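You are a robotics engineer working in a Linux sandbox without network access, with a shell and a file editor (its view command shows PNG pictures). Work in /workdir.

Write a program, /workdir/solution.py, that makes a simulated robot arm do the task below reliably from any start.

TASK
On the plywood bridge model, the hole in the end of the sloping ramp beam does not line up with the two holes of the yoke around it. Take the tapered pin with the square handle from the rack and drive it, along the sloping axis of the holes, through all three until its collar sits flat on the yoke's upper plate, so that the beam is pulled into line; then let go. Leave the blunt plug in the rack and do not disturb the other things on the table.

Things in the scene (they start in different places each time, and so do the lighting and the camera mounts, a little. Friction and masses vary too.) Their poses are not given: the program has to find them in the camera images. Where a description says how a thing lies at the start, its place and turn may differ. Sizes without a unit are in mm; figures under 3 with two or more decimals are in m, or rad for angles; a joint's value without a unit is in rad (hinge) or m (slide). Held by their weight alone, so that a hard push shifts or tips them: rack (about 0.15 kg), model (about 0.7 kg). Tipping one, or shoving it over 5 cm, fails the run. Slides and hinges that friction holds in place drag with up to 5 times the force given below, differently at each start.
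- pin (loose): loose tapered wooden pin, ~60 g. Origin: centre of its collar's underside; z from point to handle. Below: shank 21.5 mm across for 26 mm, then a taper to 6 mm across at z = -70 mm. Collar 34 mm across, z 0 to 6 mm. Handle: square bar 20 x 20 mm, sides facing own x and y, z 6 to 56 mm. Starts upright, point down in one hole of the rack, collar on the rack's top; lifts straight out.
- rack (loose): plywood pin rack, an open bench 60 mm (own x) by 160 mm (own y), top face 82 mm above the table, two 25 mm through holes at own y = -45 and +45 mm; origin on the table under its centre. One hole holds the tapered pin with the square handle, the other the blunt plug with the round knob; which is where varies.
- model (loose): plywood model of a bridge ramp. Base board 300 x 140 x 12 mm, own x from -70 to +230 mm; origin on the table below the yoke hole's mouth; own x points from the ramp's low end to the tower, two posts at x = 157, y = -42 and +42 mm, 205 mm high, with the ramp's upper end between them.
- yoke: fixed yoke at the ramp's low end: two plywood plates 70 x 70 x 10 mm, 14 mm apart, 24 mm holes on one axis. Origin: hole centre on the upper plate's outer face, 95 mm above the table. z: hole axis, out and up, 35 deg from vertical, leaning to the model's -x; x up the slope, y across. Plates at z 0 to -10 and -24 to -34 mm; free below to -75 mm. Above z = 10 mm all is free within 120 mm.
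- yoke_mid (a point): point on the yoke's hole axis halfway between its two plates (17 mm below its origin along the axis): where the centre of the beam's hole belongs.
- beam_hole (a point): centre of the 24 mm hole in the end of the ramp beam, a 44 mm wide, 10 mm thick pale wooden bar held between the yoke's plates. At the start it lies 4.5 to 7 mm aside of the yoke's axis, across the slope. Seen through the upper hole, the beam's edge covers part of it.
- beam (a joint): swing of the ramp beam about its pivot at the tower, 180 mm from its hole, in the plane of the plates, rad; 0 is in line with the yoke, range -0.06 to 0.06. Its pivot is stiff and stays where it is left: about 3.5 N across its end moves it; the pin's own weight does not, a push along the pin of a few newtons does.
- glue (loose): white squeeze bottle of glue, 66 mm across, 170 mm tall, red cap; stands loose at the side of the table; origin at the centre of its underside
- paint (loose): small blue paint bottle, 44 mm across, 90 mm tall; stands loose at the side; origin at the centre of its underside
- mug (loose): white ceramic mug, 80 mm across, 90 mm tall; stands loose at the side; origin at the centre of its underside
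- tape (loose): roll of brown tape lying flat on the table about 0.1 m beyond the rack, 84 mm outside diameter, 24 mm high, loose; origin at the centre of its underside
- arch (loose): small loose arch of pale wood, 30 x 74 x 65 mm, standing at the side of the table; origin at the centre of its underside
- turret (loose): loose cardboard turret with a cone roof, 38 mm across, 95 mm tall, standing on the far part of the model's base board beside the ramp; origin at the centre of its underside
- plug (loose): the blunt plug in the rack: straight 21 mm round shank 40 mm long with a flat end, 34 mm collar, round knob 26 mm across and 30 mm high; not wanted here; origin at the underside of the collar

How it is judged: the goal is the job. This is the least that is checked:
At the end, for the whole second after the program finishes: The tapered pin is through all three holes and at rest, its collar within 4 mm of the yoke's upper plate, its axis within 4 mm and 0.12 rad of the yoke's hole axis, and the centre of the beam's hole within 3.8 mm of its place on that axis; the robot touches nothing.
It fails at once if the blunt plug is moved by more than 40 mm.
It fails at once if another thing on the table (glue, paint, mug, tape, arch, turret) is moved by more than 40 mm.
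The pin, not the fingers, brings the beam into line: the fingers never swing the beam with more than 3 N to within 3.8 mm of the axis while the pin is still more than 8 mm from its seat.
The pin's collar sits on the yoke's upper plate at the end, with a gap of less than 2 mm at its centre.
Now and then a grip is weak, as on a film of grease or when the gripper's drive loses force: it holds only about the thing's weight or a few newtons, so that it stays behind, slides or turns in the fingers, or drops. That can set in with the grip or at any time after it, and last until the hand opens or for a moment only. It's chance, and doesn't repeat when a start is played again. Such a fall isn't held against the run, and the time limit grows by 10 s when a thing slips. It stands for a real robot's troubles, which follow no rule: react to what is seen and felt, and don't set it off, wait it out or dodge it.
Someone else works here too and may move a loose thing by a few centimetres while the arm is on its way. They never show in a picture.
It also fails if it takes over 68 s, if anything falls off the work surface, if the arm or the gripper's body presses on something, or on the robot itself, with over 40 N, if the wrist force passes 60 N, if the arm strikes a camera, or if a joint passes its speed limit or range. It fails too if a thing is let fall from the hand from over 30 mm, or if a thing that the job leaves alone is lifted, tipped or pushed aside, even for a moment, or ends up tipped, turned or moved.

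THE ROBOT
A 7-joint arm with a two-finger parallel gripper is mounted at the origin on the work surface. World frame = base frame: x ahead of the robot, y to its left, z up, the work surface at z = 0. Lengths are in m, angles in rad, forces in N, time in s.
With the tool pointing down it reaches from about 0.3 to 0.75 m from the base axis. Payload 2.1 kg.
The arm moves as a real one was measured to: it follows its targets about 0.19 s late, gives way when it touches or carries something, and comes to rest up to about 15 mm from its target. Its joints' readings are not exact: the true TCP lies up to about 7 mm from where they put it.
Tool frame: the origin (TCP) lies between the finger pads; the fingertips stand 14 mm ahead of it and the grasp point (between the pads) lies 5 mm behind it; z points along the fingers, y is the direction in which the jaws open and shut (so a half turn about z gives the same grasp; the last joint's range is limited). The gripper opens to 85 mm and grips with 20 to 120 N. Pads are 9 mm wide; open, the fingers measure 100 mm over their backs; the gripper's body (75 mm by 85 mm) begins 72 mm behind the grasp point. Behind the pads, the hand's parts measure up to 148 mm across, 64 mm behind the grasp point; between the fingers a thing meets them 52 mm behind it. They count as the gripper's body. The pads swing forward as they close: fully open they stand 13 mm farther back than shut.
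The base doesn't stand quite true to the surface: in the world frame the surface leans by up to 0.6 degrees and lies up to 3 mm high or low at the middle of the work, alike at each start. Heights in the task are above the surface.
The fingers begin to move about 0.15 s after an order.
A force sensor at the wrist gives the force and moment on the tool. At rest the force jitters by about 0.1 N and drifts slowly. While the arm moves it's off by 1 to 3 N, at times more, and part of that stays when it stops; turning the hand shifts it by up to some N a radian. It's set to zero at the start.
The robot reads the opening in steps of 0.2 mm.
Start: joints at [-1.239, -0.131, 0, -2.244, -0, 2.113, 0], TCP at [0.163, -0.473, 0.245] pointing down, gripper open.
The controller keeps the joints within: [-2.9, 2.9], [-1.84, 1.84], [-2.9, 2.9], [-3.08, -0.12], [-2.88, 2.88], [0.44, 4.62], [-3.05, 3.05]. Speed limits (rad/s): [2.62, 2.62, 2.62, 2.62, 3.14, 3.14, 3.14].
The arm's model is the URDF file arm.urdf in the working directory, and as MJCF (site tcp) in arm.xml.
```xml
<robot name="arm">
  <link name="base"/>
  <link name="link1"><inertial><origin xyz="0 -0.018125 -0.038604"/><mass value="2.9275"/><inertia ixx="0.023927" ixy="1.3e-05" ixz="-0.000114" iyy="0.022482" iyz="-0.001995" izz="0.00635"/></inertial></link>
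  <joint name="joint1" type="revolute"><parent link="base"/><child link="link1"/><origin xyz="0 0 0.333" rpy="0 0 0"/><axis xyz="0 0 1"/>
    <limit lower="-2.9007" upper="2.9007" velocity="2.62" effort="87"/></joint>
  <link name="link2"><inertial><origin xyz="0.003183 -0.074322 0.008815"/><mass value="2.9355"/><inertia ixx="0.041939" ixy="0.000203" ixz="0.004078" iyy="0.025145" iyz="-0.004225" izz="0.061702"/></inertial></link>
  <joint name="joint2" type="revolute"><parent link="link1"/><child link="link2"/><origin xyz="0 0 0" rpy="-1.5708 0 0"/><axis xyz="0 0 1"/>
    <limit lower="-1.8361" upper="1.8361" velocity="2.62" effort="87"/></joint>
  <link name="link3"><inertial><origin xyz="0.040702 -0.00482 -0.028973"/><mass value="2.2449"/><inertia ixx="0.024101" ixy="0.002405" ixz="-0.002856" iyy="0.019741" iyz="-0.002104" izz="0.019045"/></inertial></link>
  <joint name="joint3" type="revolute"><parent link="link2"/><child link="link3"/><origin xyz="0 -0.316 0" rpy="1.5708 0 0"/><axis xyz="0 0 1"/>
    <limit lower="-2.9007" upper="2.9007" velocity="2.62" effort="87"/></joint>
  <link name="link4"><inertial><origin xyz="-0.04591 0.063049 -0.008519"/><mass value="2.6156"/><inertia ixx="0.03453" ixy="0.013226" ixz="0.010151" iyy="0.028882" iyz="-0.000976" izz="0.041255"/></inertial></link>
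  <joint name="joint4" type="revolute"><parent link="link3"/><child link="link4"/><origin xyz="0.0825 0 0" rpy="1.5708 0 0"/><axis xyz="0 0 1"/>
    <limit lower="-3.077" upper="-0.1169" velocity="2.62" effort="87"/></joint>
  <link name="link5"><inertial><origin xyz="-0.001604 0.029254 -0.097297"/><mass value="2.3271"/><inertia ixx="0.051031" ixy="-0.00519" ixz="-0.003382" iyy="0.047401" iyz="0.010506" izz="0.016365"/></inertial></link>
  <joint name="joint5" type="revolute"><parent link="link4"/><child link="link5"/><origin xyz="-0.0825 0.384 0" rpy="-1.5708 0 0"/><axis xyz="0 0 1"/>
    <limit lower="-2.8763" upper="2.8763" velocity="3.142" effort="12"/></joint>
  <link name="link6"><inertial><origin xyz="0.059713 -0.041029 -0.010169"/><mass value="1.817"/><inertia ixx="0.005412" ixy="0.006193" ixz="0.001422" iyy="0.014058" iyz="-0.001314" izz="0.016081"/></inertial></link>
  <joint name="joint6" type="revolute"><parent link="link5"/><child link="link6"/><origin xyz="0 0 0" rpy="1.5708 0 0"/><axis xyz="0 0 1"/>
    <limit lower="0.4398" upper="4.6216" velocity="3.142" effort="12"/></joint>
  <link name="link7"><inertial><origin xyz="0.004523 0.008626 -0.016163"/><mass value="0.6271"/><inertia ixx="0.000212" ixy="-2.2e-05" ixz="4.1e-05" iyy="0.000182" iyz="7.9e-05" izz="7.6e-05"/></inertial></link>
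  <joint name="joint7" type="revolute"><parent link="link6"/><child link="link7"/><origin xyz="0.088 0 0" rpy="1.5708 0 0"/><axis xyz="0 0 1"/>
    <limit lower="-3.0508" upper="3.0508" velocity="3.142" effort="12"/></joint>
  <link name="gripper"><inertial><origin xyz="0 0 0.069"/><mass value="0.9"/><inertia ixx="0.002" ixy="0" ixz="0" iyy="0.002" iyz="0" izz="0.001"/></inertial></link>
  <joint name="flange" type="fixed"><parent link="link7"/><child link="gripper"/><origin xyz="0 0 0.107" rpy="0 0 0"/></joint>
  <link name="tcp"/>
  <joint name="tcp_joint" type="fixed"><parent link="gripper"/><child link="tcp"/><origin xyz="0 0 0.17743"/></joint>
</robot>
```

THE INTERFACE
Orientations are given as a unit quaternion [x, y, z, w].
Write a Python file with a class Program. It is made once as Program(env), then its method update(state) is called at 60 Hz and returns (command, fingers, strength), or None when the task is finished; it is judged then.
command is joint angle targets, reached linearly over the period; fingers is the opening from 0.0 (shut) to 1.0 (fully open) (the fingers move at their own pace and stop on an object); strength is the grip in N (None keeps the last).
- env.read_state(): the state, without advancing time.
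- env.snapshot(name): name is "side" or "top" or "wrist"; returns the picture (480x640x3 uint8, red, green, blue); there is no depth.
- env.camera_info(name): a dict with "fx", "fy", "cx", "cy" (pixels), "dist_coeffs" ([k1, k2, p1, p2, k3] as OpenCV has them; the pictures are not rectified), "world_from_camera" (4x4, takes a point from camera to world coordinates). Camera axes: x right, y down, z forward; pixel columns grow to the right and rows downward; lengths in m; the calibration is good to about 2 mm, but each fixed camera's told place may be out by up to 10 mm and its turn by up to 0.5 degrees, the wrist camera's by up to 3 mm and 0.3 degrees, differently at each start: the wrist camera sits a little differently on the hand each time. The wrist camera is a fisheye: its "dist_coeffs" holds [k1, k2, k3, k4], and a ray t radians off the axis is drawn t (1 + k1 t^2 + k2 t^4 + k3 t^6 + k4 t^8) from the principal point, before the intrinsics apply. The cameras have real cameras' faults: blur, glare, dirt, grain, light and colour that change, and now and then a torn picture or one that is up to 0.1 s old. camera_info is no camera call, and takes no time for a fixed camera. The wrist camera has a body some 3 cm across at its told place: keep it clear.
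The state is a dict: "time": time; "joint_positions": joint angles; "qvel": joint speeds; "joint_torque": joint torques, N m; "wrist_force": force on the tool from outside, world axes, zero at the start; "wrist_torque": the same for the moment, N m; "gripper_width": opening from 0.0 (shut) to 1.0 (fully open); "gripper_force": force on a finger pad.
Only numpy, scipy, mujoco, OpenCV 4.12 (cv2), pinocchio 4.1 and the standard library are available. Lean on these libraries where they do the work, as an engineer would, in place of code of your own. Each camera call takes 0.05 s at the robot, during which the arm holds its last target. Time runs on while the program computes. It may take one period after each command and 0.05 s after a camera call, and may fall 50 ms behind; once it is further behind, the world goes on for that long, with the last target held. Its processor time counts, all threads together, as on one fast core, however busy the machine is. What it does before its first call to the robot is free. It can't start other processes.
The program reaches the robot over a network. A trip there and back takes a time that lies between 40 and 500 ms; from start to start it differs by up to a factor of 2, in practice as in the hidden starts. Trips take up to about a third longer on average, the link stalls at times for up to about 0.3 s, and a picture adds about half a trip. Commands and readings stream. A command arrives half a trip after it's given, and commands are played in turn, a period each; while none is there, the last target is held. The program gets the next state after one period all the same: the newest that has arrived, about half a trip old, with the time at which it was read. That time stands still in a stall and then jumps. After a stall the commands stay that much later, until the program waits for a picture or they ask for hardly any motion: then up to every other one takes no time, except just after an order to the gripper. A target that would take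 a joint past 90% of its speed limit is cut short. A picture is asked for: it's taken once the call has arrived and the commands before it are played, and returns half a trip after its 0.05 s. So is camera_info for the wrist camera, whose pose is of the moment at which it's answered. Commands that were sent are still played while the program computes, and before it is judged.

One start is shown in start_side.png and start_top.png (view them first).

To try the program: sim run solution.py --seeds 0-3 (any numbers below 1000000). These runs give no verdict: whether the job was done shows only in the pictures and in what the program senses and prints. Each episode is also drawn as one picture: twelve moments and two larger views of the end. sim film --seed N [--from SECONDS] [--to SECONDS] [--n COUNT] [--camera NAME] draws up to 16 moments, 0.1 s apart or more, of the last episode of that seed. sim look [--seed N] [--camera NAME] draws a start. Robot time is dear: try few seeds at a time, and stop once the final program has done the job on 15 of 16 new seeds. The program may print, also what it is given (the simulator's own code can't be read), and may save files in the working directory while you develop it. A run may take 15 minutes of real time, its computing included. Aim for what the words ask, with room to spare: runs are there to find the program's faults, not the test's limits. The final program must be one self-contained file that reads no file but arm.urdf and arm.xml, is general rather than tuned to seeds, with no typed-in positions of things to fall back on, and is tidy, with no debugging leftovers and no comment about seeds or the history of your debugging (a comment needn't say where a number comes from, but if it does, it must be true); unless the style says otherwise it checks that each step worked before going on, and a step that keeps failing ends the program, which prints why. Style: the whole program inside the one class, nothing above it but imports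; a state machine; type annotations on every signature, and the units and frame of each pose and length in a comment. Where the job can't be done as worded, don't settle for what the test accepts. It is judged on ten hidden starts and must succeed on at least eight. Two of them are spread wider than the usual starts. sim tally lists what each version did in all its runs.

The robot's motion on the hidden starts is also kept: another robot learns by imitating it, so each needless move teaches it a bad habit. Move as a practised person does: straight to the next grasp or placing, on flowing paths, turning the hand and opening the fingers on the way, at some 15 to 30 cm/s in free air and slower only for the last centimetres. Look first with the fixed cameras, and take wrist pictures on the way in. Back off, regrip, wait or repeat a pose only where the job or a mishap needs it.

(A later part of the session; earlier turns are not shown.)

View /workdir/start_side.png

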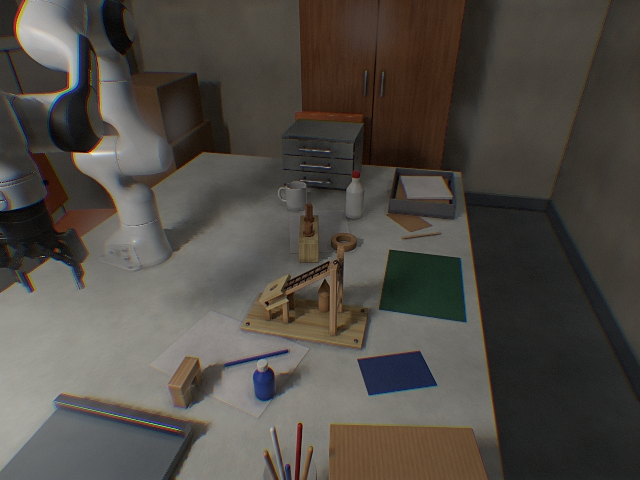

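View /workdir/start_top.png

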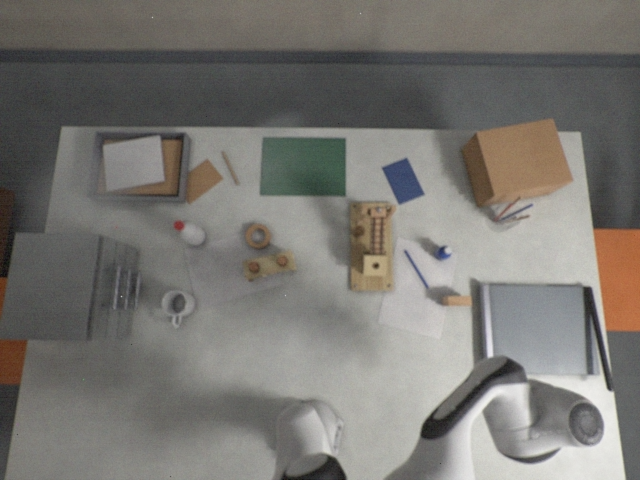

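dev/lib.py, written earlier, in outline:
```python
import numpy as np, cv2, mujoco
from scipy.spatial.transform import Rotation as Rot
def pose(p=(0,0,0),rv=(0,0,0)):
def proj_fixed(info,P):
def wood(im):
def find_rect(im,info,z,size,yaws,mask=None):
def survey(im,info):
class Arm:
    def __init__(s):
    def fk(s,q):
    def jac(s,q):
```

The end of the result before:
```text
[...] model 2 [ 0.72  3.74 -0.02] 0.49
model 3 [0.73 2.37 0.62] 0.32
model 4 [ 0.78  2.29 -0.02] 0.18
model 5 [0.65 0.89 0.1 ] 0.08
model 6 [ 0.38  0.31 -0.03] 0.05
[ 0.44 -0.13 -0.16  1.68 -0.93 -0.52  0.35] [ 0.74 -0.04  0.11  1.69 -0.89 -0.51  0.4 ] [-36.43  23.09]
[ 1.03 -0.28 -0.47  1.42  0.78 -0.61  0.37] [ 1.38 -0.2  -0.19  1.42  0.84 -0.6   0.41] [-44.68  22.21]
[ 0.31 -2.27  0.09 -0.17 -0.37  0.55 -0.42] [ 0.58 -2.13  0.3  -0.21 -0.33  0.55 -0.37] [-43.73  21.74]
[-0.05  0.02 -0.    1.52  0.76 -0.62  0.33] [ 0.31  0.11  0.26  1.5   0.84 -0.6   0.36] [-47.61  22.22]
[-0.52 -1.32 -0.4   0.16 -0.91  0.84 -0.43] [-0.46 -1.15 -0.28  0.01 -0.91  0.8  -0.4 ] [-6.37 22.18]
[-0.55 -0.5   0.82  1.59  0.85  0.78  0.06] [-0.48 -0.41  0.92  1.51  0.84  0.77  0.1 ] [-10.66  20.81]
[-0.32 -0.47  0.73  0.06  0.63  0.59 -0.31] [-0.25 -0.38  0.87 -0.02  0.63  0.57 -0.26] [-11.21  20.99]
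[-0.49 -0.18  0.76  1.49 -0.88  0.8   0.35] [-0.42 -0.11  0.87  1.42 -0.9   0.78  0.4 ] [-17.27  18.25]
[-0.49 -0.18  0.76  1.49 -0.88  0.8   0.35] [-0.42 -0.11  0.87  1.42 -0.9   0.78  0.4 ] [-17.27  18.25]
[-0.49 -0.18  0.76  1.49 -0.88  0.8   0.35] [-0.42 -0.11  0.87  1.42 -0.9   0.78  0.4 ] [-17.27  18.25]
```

```bash
cd /workdir; cat > dev/eng.py <<'E'
from lib import *
from scipy.spatial import ConvexHull
from scipy.optimize import least_squares
import itertools
K=np.array([[299.9,0,322.62],[0,299.96,251.208],[0,0,1]]);DC=np.array([-2.25e-02,9.90e-04,-1.69e-03,-3.00e-05])
inv=np.linalg.inv
def ap(T,p): return p@T[:3,:3].T+T[:3,3]
def proj(c):
    xy=c[...,:2]/np.maximum(c[...,2:],1e-3)
    return cv2.fisheye.distortPoints(xy.reshape(-1,1,2),K,DC).reshape(xy.shape)
def rectify(im,camT,T,xr,yr,res=0.00025):
    X,Y=np.meshgrid(np.arange(*xr,res),np.arange(yr[1],yr[0],-res))
    uv=proj(ap(inv(camT)@T,np.stack([X,Y,0*X],-1))).astype(np.float32)
    return cv2.remap(im,uv,None,cv2.INTER_CUBIC)
E
cat > dev/v3.py <<'E'
import sys;sys.path.insert(0,'/workdir/dev')
from eng import *
import pickle,glob
log,pics=pickle.load(open(sorted(glob.glob('dev/d1/*.pkl'))[-1],'rb'))
Ds=[pickle.load(open(f,'rb')) for f in sorted(glob.glob('dev/d0/*.pkl'))]
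def z(im,x,y,w,h,f): return cv2.resize((np.clip(im[y:y+h,x:x+w,::-1]/170.,0,1)**0.6*255).astype(np.uint8),None,fx=f,fy=f,interpolation=cv2.INTER_CUBIC)
cv2.imwrite('pics/a.png',np.vstack([z(pics[7][1],220,280,200,70,8),z(pics[3][1],220,280,200,70,8),z(Ds[9]['wrist'][0],220,290,200,70,8)]))
cv2.imwrite('pics/b.png',np.hstack([z(pics[10][1],220,220,150,150,6),z(Ds[7]['side'][0]*0+Ds[5]['side'][0]//2,220,190,150,150,6)]))
E
python dev/v3.py
```

View /workdir/pics/a.png

View /workdir/pics/b.png

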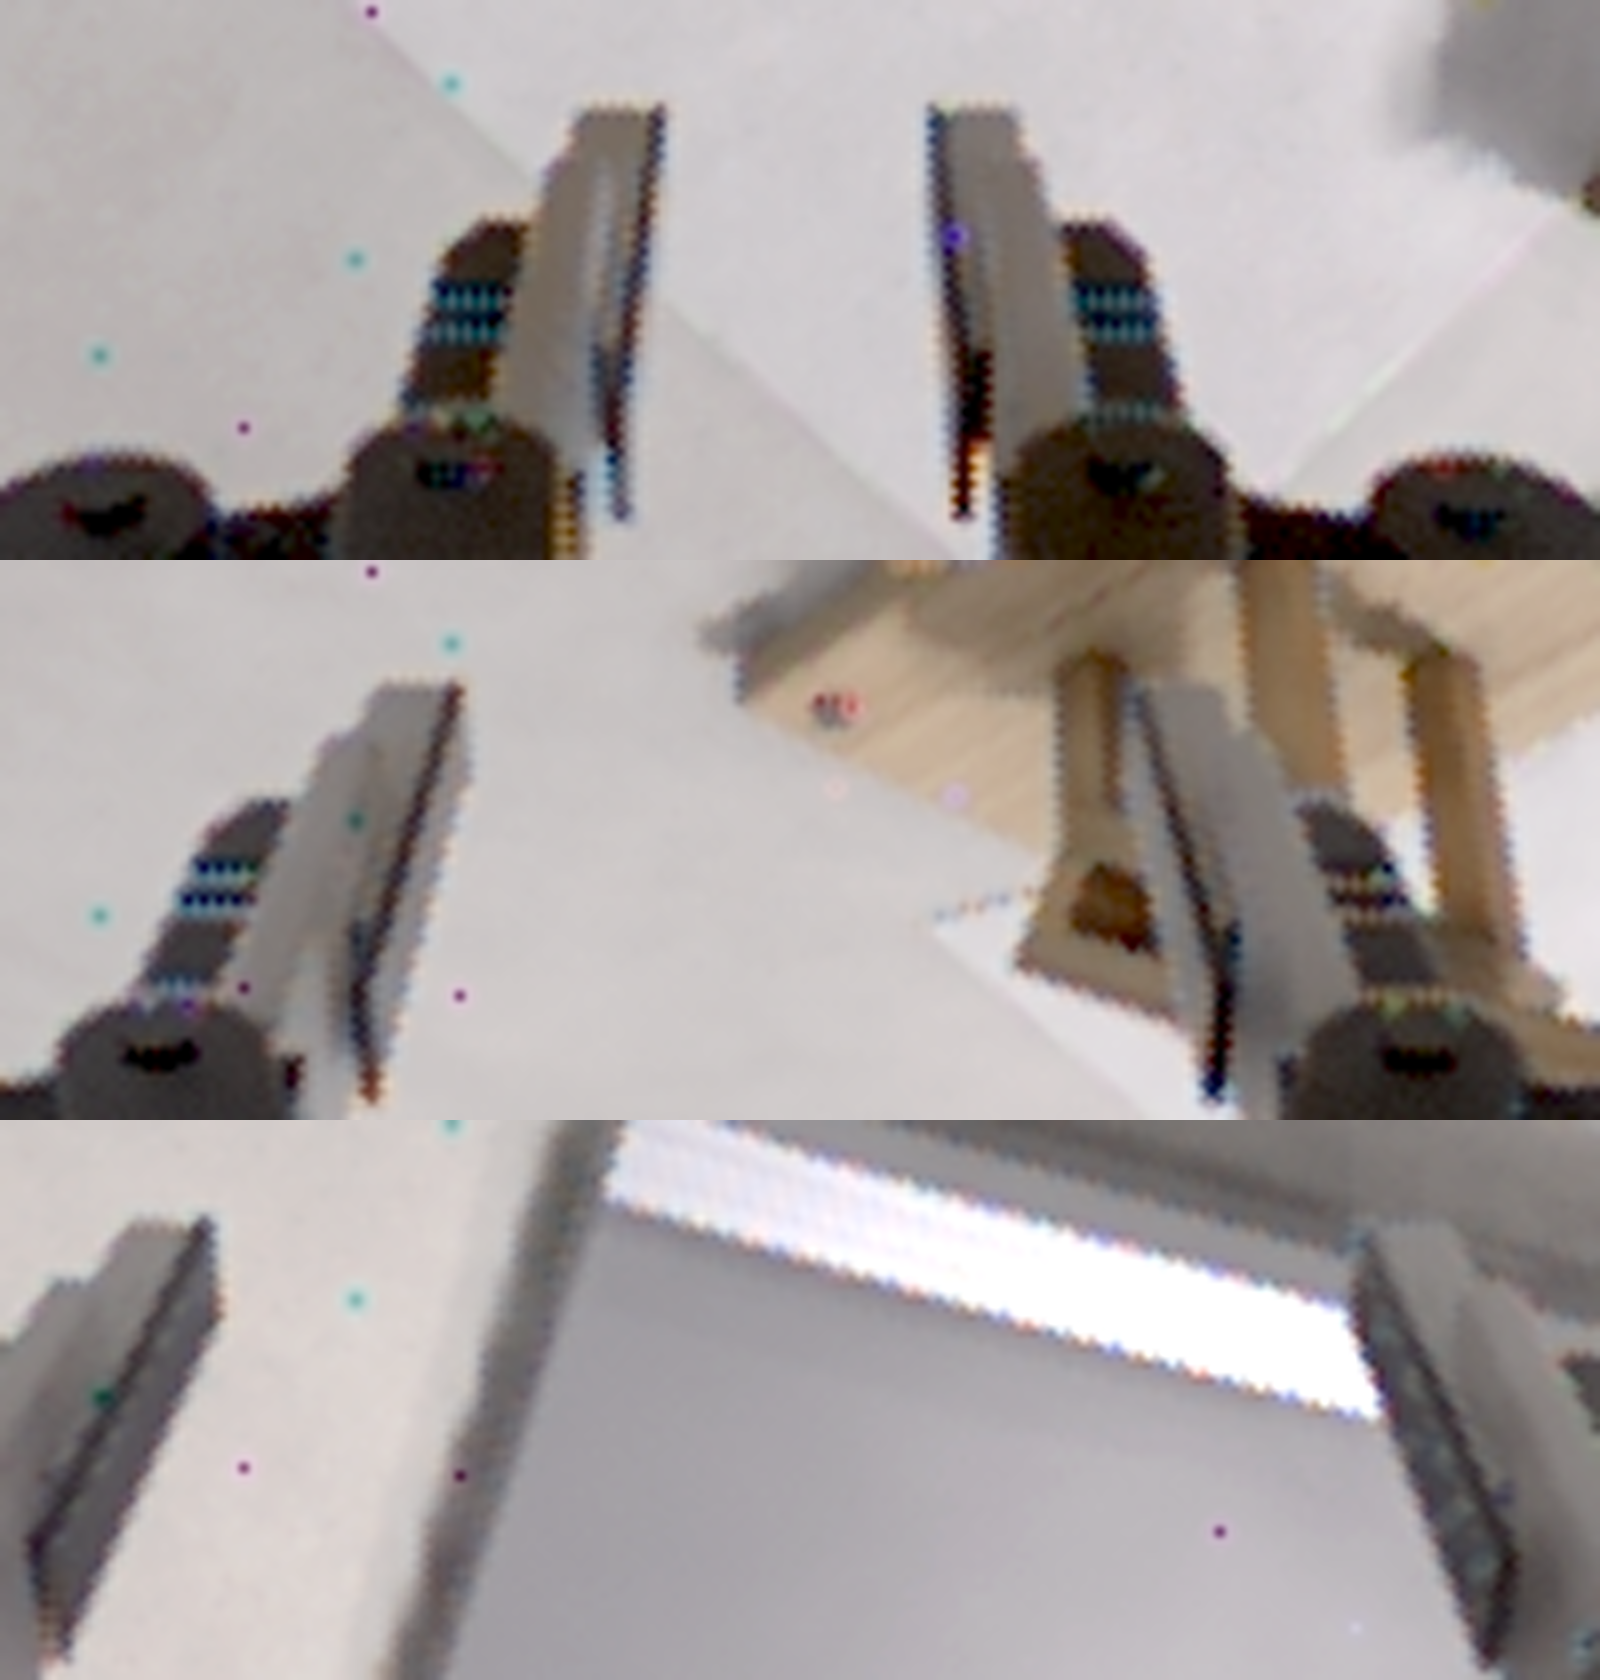

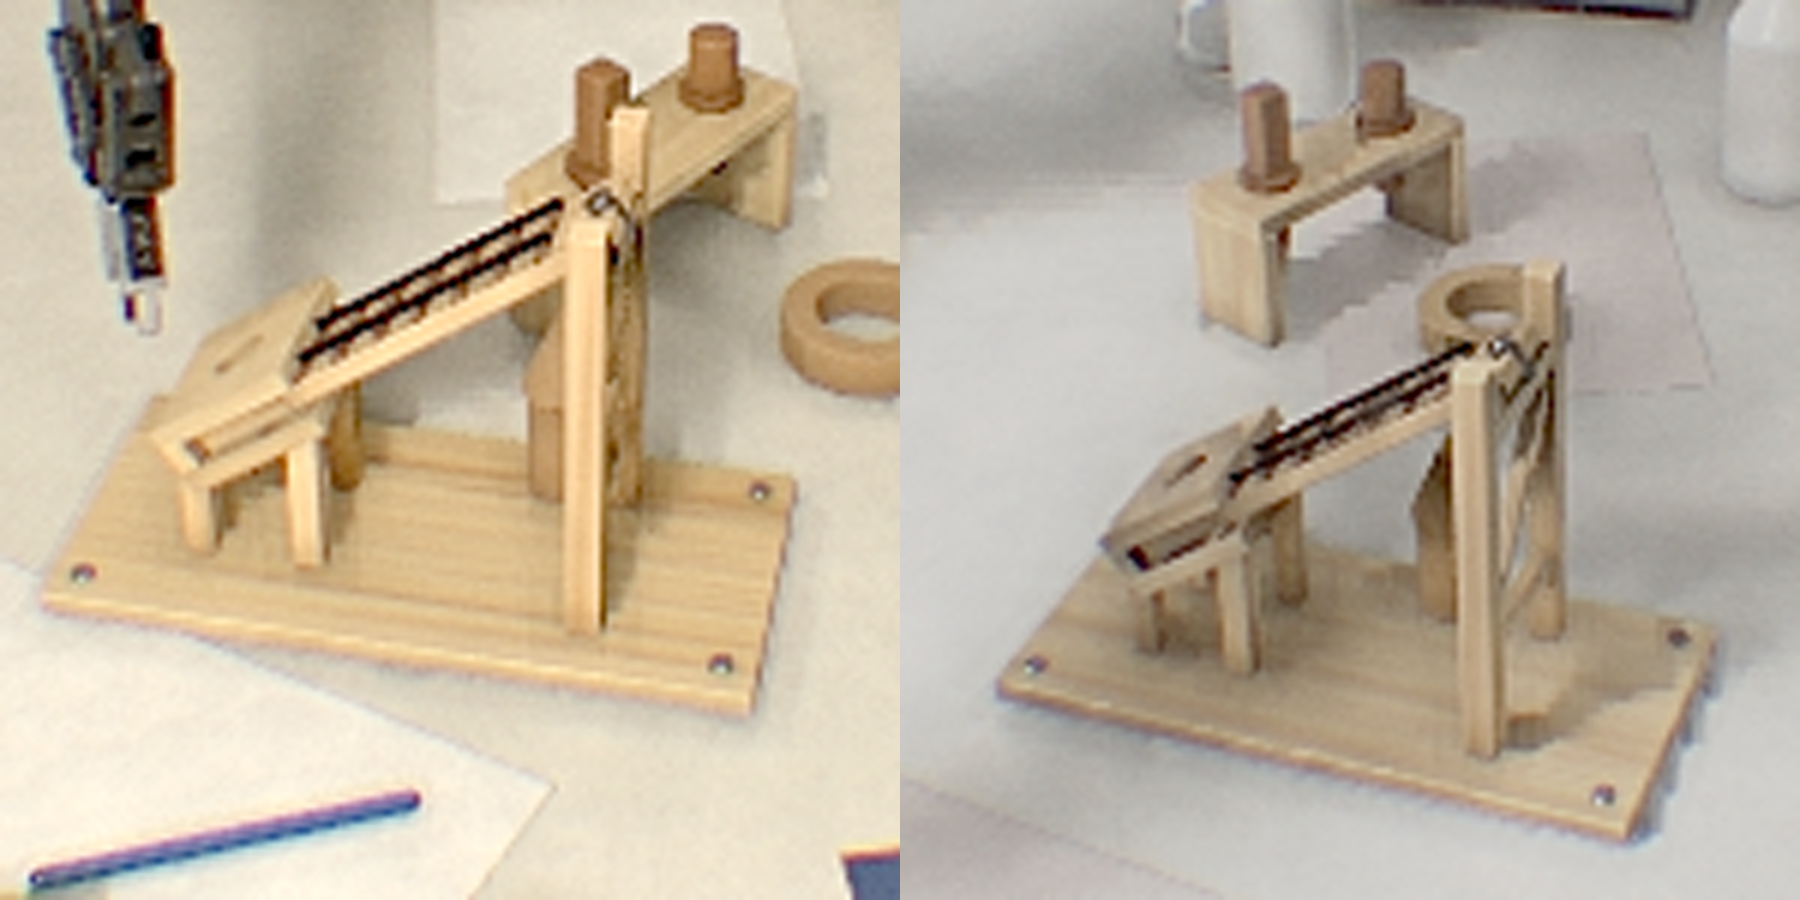

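```bash
cd /workdir; cat >> dev/eng.py <<'E'
def solid(corners,r=0.0):
    h=ConvexHull(corners);P=[];
    for i,tri in enumerate(h.simplices):
        for k,j in enumerate(h.neighbors[i]):
            n1,n2=h.equations[i,:3],h.equations[j,:3]
            if j>i and n1@n2<0.9999:
                a,b=corners[np.delete(tri,k)];L=np.linalg.norm(b-a);n=int(np.ceil(L/np.clip(L/20,0.0025,0.006)))
                for u in (np.arange(n)+.5)/n: P.append([a+(b-a)*u,(b-a)/L,n1,n2])
    pl=np.unique(h.equations.round(7),axis=0);pl[:,3]-=r+0.0003
    return (np.array(P),pl,r)
def box(lo,hi,r=0.0015,T=np.eye(4)):
    return solid(ap(T,np.array(list(itertools.product(*zip(np.array(lo)/1e3+r,np.array(hi)/1e3-r))))),r)
def turned(prof,r=0.0,T=np.eye(4)):
    a=np.arange(24)*np.pi/12
    return solid(ap(T,np.vstack([np.c_[(d/2e3-r)*1.004*np.cos(a),(d/2e3-r)*1.004*np.sin(a),0*a+z/1e3] for d,z in prof])),r)
def hidden(pl,p,eye):
    s=p@pl[:,:3].T+pl[:,3];e=pl[:,:3]@eye+pl[:,3]
    with np.errstate(all='ignore'): u=s/(s-e)
    enter=np.where(s>0,np.where(e>0,2,u),0).max(1);leave=np.where((s<=0)&(e>0),u,1).min(1)
    return enter<leave
def contour(shape,C,blockers=()):
    eye=inv(C)[:3,3];out=[]
    for i,(P,pl,r) in enumerate(shape):
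        v=eye-P[:,0];f1=(v*P[:,2]).sum(1)>0;f2=(v*P[:,3]).sum(1)>0
        sil=f1!=f2;k=sil|(f1&f2&((P[:,2]*P[:,3]).sum(1)<0.5));P,v,sil=P[k],v[k],sil[k]
        b=P[:,2]+P[:,3];b/=np.linalg.norm(b,axis=1,keepdims=True)+1e-9
        m=np.cross(P[:,1],v);m/=np.linalg.norm(m,axis=1,keepdims=True);m*=np.where((m*b).sum(1)<0,-1,1)[:,None]
        out.append(np.c_[P[:,0]+r*np.where(sil[:,None],m,b),P[:,1],m,sil,0*sil+i])
    o=np.vstack(out)
    for i,s in enumerate(shape): o=o[~hidden(s[1],o[:,:3],eye)|(o[:,10]==i)]
    for sh,B in blockers:
        for s in sh: o=o[~hidden(s[1],ap(inv(B)@C,o[:,:3]),inv(B)[:3,3])]
    uv=proj(ap(C,o[:,:3]));t=proj(ap(C,o[:,:3]+1e-3*o[:,3:6]))-uv;w=proj(ap(C,o[:,:3]+1e-3*o[:,6:9]))-uv
    n=t[:,::-1]*[1,-1]/(np.linalg.norm(t,axis=1,keepdims=True)+1e-9);n*=np.sign((n*w).sum(1))[:,None]
    k=(uv>4).all(1)&(uv<[636,476]).all(1)
    return o[k,:3],uv[k],n[k],o[k,9]>0,o[k,10].astype(int)
def features(im):
    f=cv2.medianBlur(im,3).astype(np.float32);s=f[:300:6,::6].reshape(-1,3)+2
    f=f/np.median(s/s[:,1:2],0).astype(np.float32)
    y=f.mean(2);c=f[...,0]-f[...,2];lv=cv2.GaussianBlur(y,(0,0),3)+6
    g=cv2.GaussianBlur(np.dstack([y,c]),(0,0),0.9)
    return np.dstack([cv2.Sobel(g,-1,1,0),cv2.Sobel(g,-1,0,1)])/(8*lv[...,None]), c/(y+6)
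def samp(m,uv): return cv2.remap(m,uv.astype(np.float32),None,cv2.INTER_LINEAR,borderMode=cv2.BORDER_REPLICATE)
def strength(F,uv,n,offs):
    g=samp(F,uv[:,None]+offs[None,:,None]*n[:,None]);d=g[...,:2]*n[:,None,:1]+g[...,2:]*n[:,None,1:]
    return np.hypot(d[...,0],1.5*d[...,1])
def fit(shape,F,cam,T,prior,sig,reaches=(8,5,3,2,2),blockers=()):
    sig=np.array(sig);D=inv(prior)@T;x=np.r_[D[:3,3],Rot.from_matrix(D[:3,:3]).as_rotvec()]/sig
    base=inv(cam)@prior;mk=lambda x:pose((x*sig)[:3],(x*sig)[3:])
    for R in reaches:
        p,uv,n,sil,id=contour(shape,base@mk(x),blockers)
        offs=np.arange(-R-.5,R+.6,.5);s=strength(F,uv,n,offs)
        pk=(s[:,1:-1]>=s[:,:-2])&(s[:,1:-1]>s[:,2:])
        sc=pk*s[:,1:-1]*np.exp(-.5*(offs[1:-1]/R)**2);j=sc.argmax(1);i=np.arange(len(j))
        a,b,c=s[i,j],s[i,j+1],s[i,j+2];d=offs[j+1]+.25*(a-c)/np.minimum(a-2*b+c,-1e-6)
        w=np.clip(sc[i,j]/0.08,0,1)*np.where(sil,1,.5);tg=uv+n*np.clip(d,-R,R)[:,None]
        def res(x):
            e=((proj(ap(base@mk(x),p))-tg)*n).sum(1);k=R/4
            return np.r_[w*np.sign(e)*k*np.sqrt(np.log1p((e/k)**2))/1.5,x]
        x=least_squares(res,x,method='lm',max_nfev=28,ftol=1e-3,diff_step=None).x
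    e=((proj(ap(base@mk(x),p))-tg)*n).sum(1)
    return prior@mk(x),np.mean(((abs(e)<1)&(w>.25))[sil]),(e,w,sil,id)
def search(shape,W,cam,T,span=0.06,turn=0.3,blockers=()):
    W=cv2.GaussianBlur(np.clip(W,0,.3),(0,0),3);G=np.dstack([cv2.Sobel(W,-1,1,0),cv2.Sobel(W,-1,0,1)])
    a=np.arange(-span,span+1e-6,.005);sh=np.stack(np.meshgrid(a,a,[0]),-1).reshape(-1,3);best=(-9,)
    for yaw in np.arange(-turn,turn+1e-6,.06):
        H=T@pose(rv=(0,0,yaw));p,uv,n,sil,_=contour(shape,inv(cam)@H,blockers);k=np.flatnonzero(sil)[::3]
        u=proj(ap(inv(cam)@H,p[k][None]+sh[:,None]));s=-(samp(G,u)*n[k]).sum(2).mean(1)
        if s.max()>best[0]: best=(s.max(),H@pose(sh[s.argmax()]))
    return best[1]
def draw(im,cam,items,f=3,crop=None):
    v=cv2.resize((np.clip(im[...,::-1]/np.percentile(im,99),0,1)**.7*255).astype(np.uint8),None,fx=f,fy=f,interpolation=cv2.INTER_CUBIC);al=[]
    for sh,T in items:
        p,uv,n,sil,_=contour(sh,inv(cam)@T);al.append(uv)
        for u,s in zip(uv,sil): cv2.circle(v,tuple(np.round((u+.5)*f-.5).astype(int)),1,(0,255,0) if s else (255,128,0),-1)
    if crop: x,y,w,h=crop;v=v[y*f:(y+h)*f,x*f:(x+w)*f]
    return v
RACK=[box((-30,-80,72),(30,80,82)),box((-30,-80,0),(30,-70,72)),box((-30,70,0),(30,80,72))]
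PIN=[box((-10,-10,4),(10,10,56)),turned([(34,0),(34,6)]),turned([(21.5,0),(21.5,-26),(6,-70)])]
PLUG=[turned([(26,6),(26,36)]),turned([(34,0),(34,6)]),turned([(21,0),(21,-40)])]
MODEL=[box((-70,-70,0),(230,70,12)),box((-35,-35,-10),(35,35,0),T=YOKE),box((-35,-35,-34),(35,35,-24),T=YOKE),turned([(24,.4),(24,.45)],T=YOKE),box((150,35,10),(164,49,205)),box((150,-49,10),(164,-35,205))]
BEAM=[box((-20,-22,-22),(195,22,-12))]
E
cat > dev/t2.py <<'E'
import sys;sys.path.insert(0,'/workdir/dev')
from eng import *
import pickle,glob,time
np.set_printoptions(precision=1,suppress=True,linewidth=170)
log,pics=pickle.load(open(sorted(glob.glob('dev/d1/*.pkl'))[-1],'rb'))
M,R,_,_=survey(pics[0][1],pics[0][4])
def show(T): return str(T[:3,3]*1e3)+str(np.degrees(Rot.from_matrix(T[:3,:3]).as_rotvec()))
print(show(M),show(R));V=[]
for i in range(2,10):
    im,cam=pics[i][1],pics[i][4]['world_from_camera'];t0=time.process_time();F,W=features(im);t1=time.process_time()
    sh,T0=(RACK,R) if i<6 else (MODEL,M)
    T=search(sh,W,cam,T0);t2=time.process_time();T,qual,(e,w,sil,id)=fit(sh,F,cam,T,T,[.02,.02,.006,.012,.012,.1]);t3=time.process_time()
    print(i,show(T),show(T@YOKE)[:22] if i>5 else '','%.2f'%qual,np.diff([t0,t1,t2,t3])*1e3,[round(np.average(e[(id==k)&sil],weights=w[(id==k)&sil]+1e-6),2) for k in np.unique(id[sil])])
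    it=[(sh,T)]+([(PIN,T@pose((0,-.045,.082))),(PLUG,T@pose((0,.045,.082)))] if i<6 else [])
    if i in (4,9): V.append(draw(im,cam,it,3,(170,0,330,320) if i<6 else (180,0,430,320)))
    if i in (7,9):
        for z in (-0.007,-0.012): cv2.imwrite(f'pics/r{i}_{int(-z*1e3)}.png',np.clip(rectify(im,cam,T@YOKE@pose((0,0,z)),(-.05,.21),(-.05,.05))[...,::-1]*1.8,0,255).astype(np.uint8))
cv2.imwrite('pics/a.png',np.hstack(V))
cv2.imwrite('pics/b.png',np.vstack([cv2.imread(f'pics/r{k}.png') for k in ('7_7','9_7','9_12')]))
E
OMP_NUM_THREADS=1 python dev/t2.py
```

View /workdir/pics/a.png

View /workdir/pics/b.png

```text
[ 435.1 -169.2    0. ][0. 0. 3.] [560.  70.   0.][  0.   0. -22.]
2 [566.5  72.8   0. ][  0.   0. -22.]  0.24 [16.1 33.4  9.9] [np.float64(0.16), np.float64(0.42)]
3 [566.5  72.8   0. ][ -0.  -0. -22.]  0.34 [14.8 37.8 10.8] [np.float64(0.05), np.float64(1.7), np.float64(0.44)]
4 [566.5  72.8   0. ][ -0.  -0. -22.]  0.27 [15.2 38.8 10.7] [np.float64(-0.19), np.float64(1.19), np.float64(0.87)]
5 [566.5  72.8   0. ][  0.   0. -22.]  0.48 [15.6 36.6 10.4] [np.float64(-0.5), np.float64(1.58), np.float64(0.02)]
6 [ 439.8 -163.9    0. ][ 0. -0.  3.] [ 439.8 -163.9   95. ] 0.33 [13.5 89.8 20.1] [np.float64(-0.06), np.float64(0.4), np.float64(0.75), np.float64(0.03), np.float64(-0.35), np.float64(0.05)]
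7 [ 439.8 -163.9   -0. ][ 0. -0.  3.] [ 439.8 -163.9   95. ] 0.26 [13.1 88.9 20.2] [np.float64(-0.67), np.float64(0.5), np.float64(0.5), np.float64(-0.12), np.float64(0.18), np.float64(0.24)]
8 [ 439.8 -163.9    0. ][-0. -0.  3.] [ 439.8 -163.9   95. ] 0.30 [12.4 82.1 18.7] [np.float64(-0.59), np.float64(0.21), np.float64(0.62), np.float64(-0.3), np.float64(0.67), np.float64(0.41)]
9 [ 434.6 -159.2   -0. ][-0.  0.  3.] [ 434.6 -159.2   95. ] 0.27 [12.4 85.4 19.4] [np.float64(0.63), np.float64(0.22), np.float64(0.09), np.float64(0.1), np.float64(0.57), np.float64(-0.02)]
```

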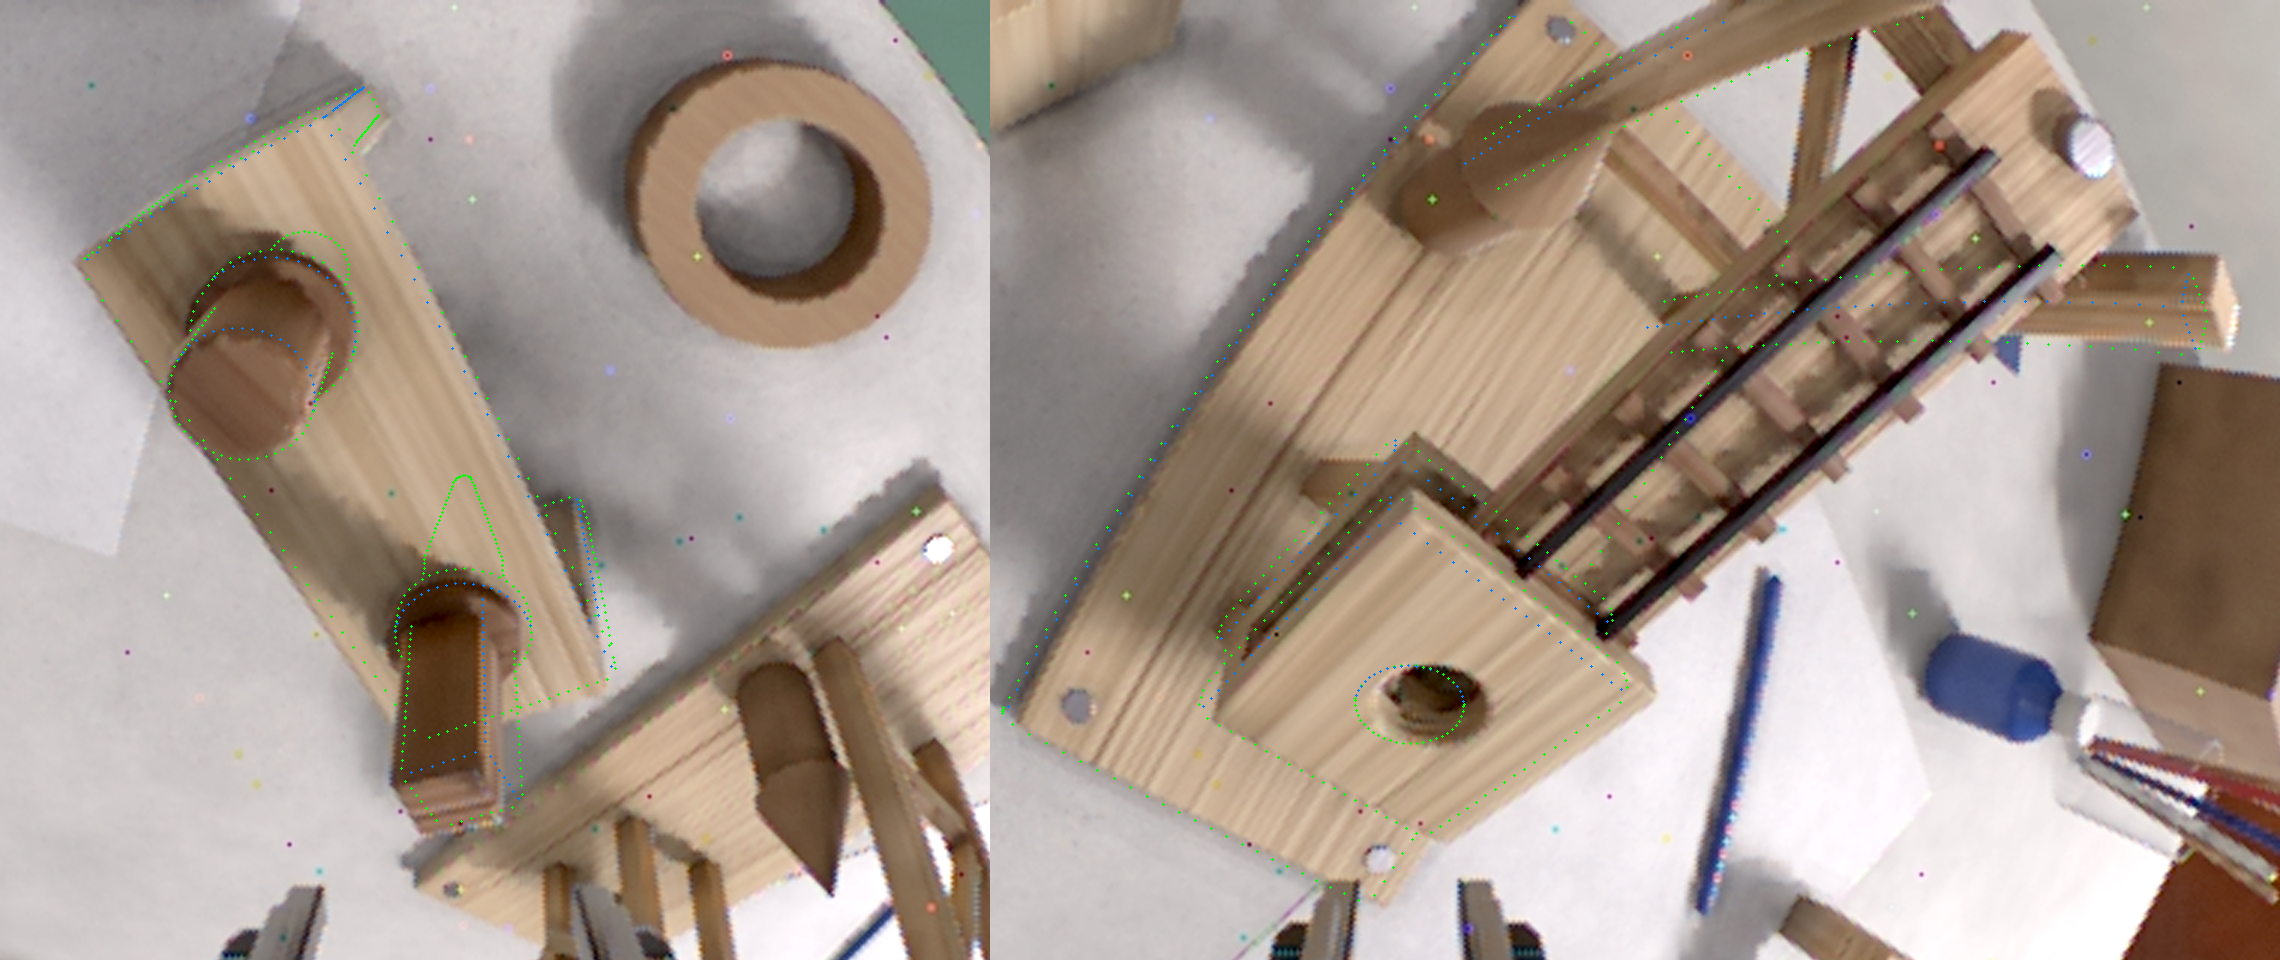

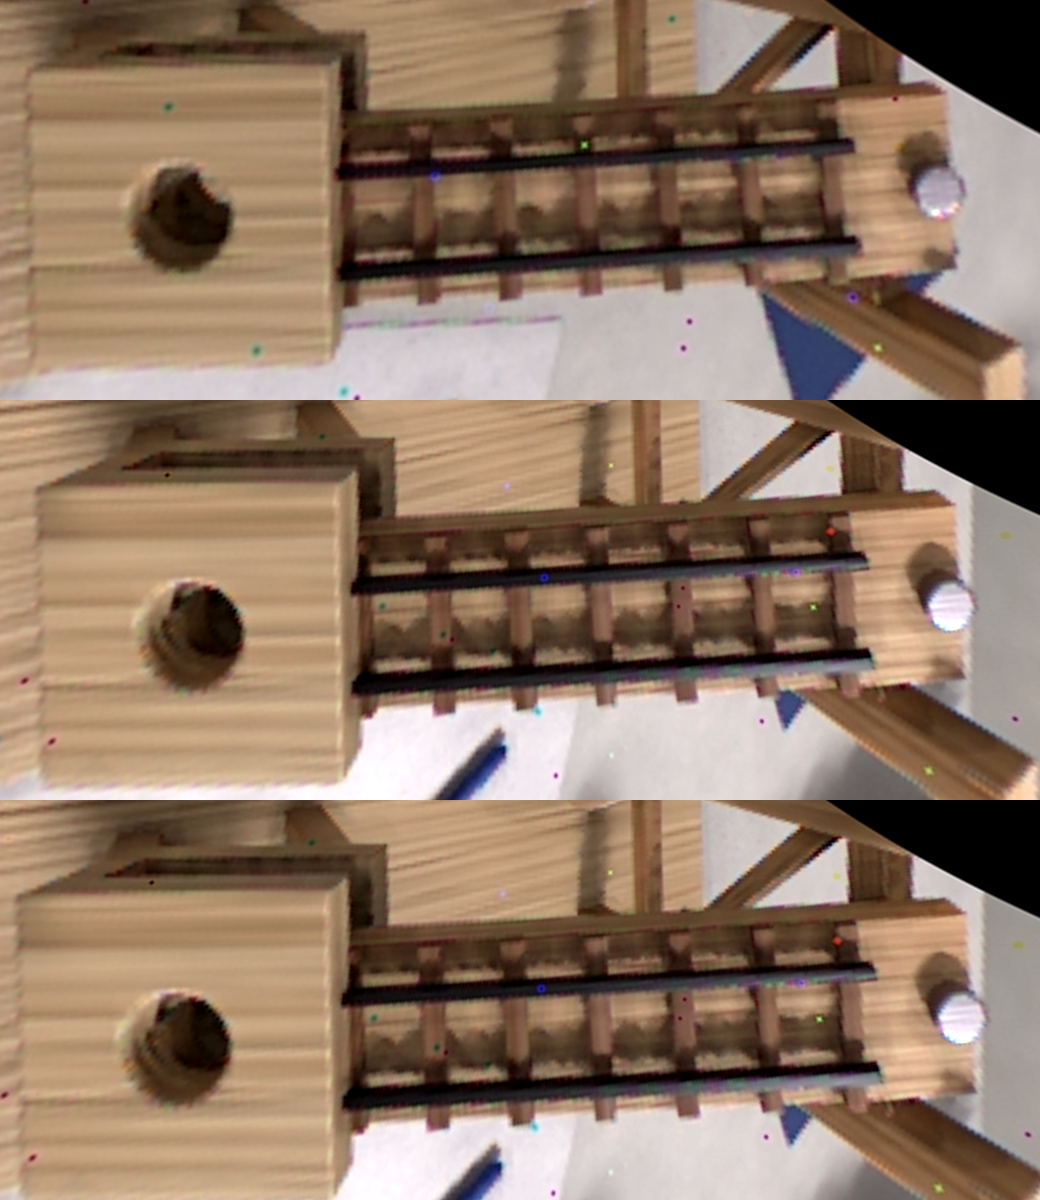

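```bash
cd /workdir; python - <<'E'
s=open('dev/eng.py').read()
a=s.index("        def res(x):");b=s.index("    e=((proj(ap(base@mk(x),p))-tg)*n).sum(1)\n    return prior")
s=s[:a]+'''        J=np.stack([((proj(ap(base@mk(x+.01*u),p))-uv)*n).sum(1)/.01 for u in np.eye(6)],1);dx=np.zeros(6);d=np.clip(d,-R,R)
        for _ in range(5):
            v=w/(1+((J@dx-d)/(R/3))**2)/1.5**2
            dx=np.linalg.solve((J.T*v)@J+np.eye(6),(J.T*v)@d-x)
        x=x+dx
'''+s[b:]
s=s.replace("reaches=(8,5,3,2,2)","reaches=(10,8,5,3,2,2)")
open('dev/eng.py','w').write(s)
E
sed -i 's/\[round(np.average(\(.*\)),2) for k/[round(float(np.average(\1)),2) for k/' dev/t2.py; OMP_NUM_THREADS=1 python dev/t2.py
```

View /workdir/pics/a.png

View /workdir/pics/b.png

```text
[ 435.1 -169.2    0. ][0. 0. 3.] [560.  70.   0.][  0.   0. -22.]
2 [566.9  72.    4.5][ -0.2  -0.  -23.3]  0.90 [16.7 35.2  8.4] [0.09, -0.22]
3 [566.3  72.8   4.7][  0.3   0.3 -23.6]  0.78 [14.8 42.   9.3] [0.03, 0.11, -0.3]
4 [565.4  73.2   4. ][ -0.3   0.6 -23.4]  0.62 [14.  39.5  9.4] [-0.13, 0.68, 0.69]
5 [567.3  74.    4.6][ -0.4   0.3 -23.6]  0.76 [13.6 37.3  9.2] [-0.04, 0.03, 0.4]
6 [ 438.2 -165.2    6.3][-0.8 -0.3  3.7] [ 437.7 -163.9  101.3] 0.69 [12.8 89.5 19.3] [0.24, 0.09, 0.25, 0.42, 0.03, -0.28]
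7 [ 437.9 -163.7    6.9][-1.  -0.4  3.6] [ 437.1 -162.   101.9] 0.65 [13.7 86.5 18.4] [0.33, -0.13, 0.7, 0.57, 0.06, -0.29]
8 [ 437.7 -163.8    6.8][-1.  -0.3  3.7] [ 437.2 -162.2  101.8] 0.66 [12.8 87.3 18.9] [0.28, -0.07, 0.72, 0.7, 0.02, -0.19]
9 [ 437.7 -162.1    6.5][-0.9 -0.3  3.6] [ 437.1 -160.6  101.4] 0.64 [13.  89.6 18.7] [0.47, -0.53, -0.11, 0.32, -0.07, -0.41]
```

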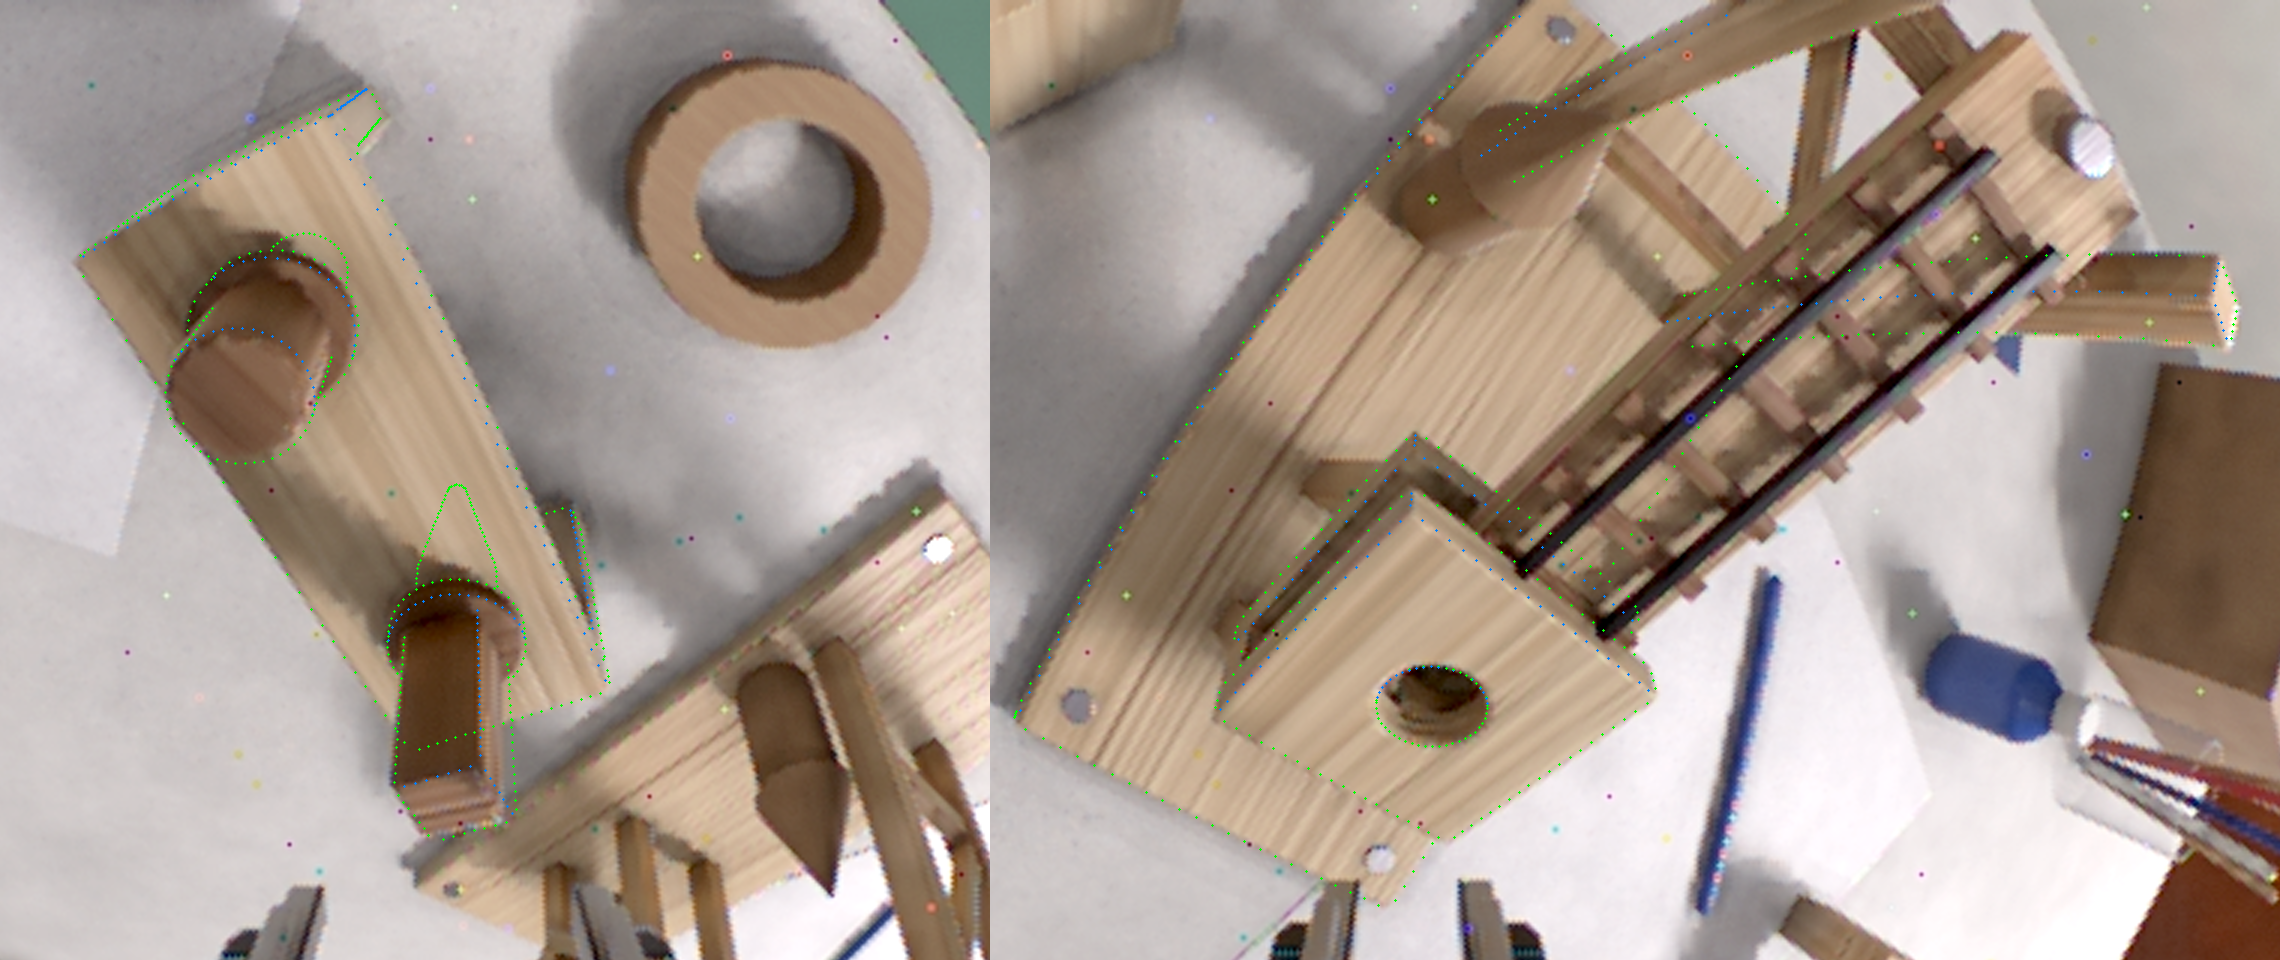

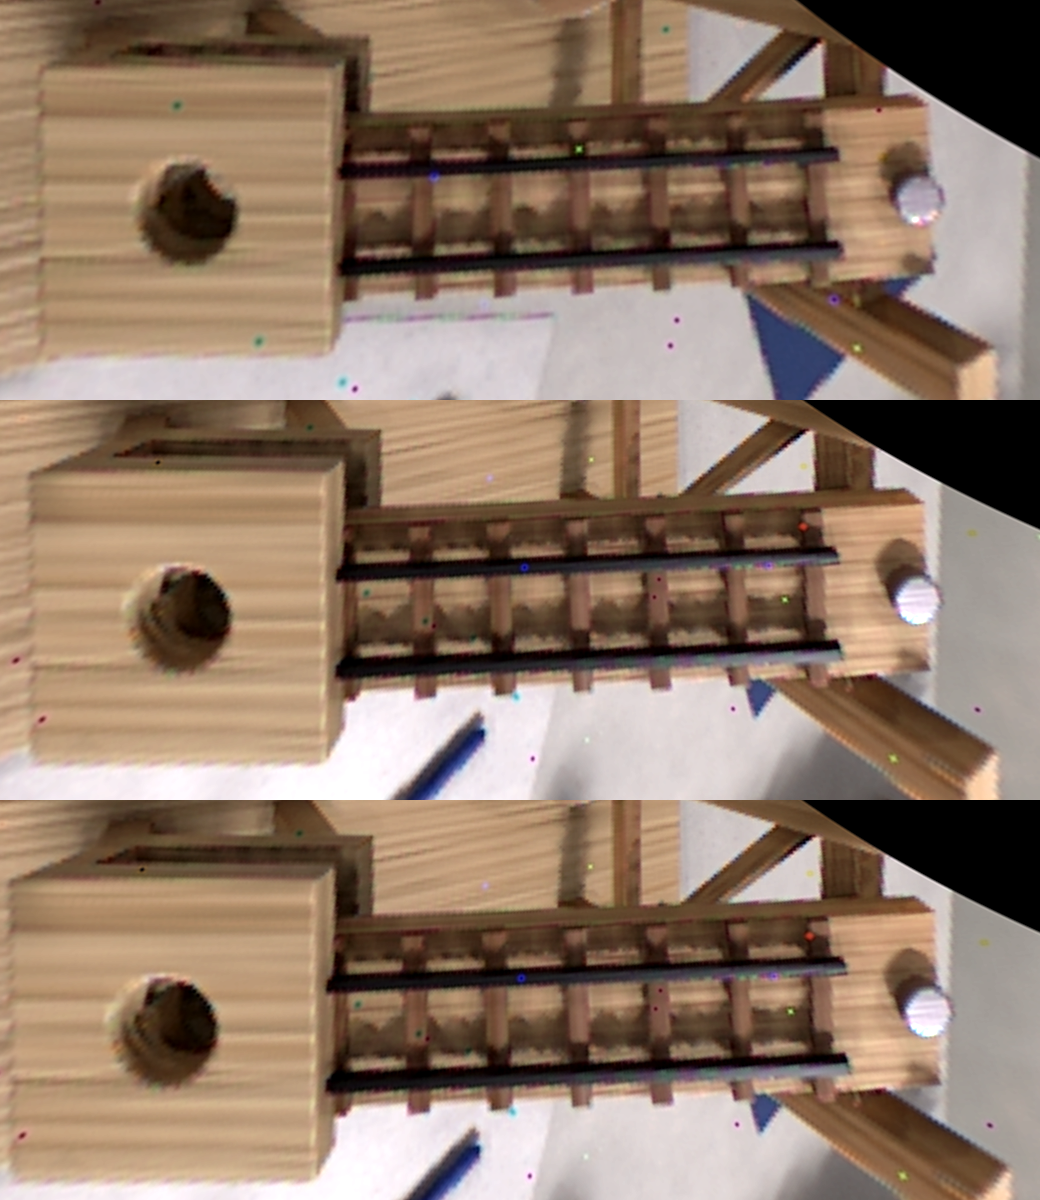

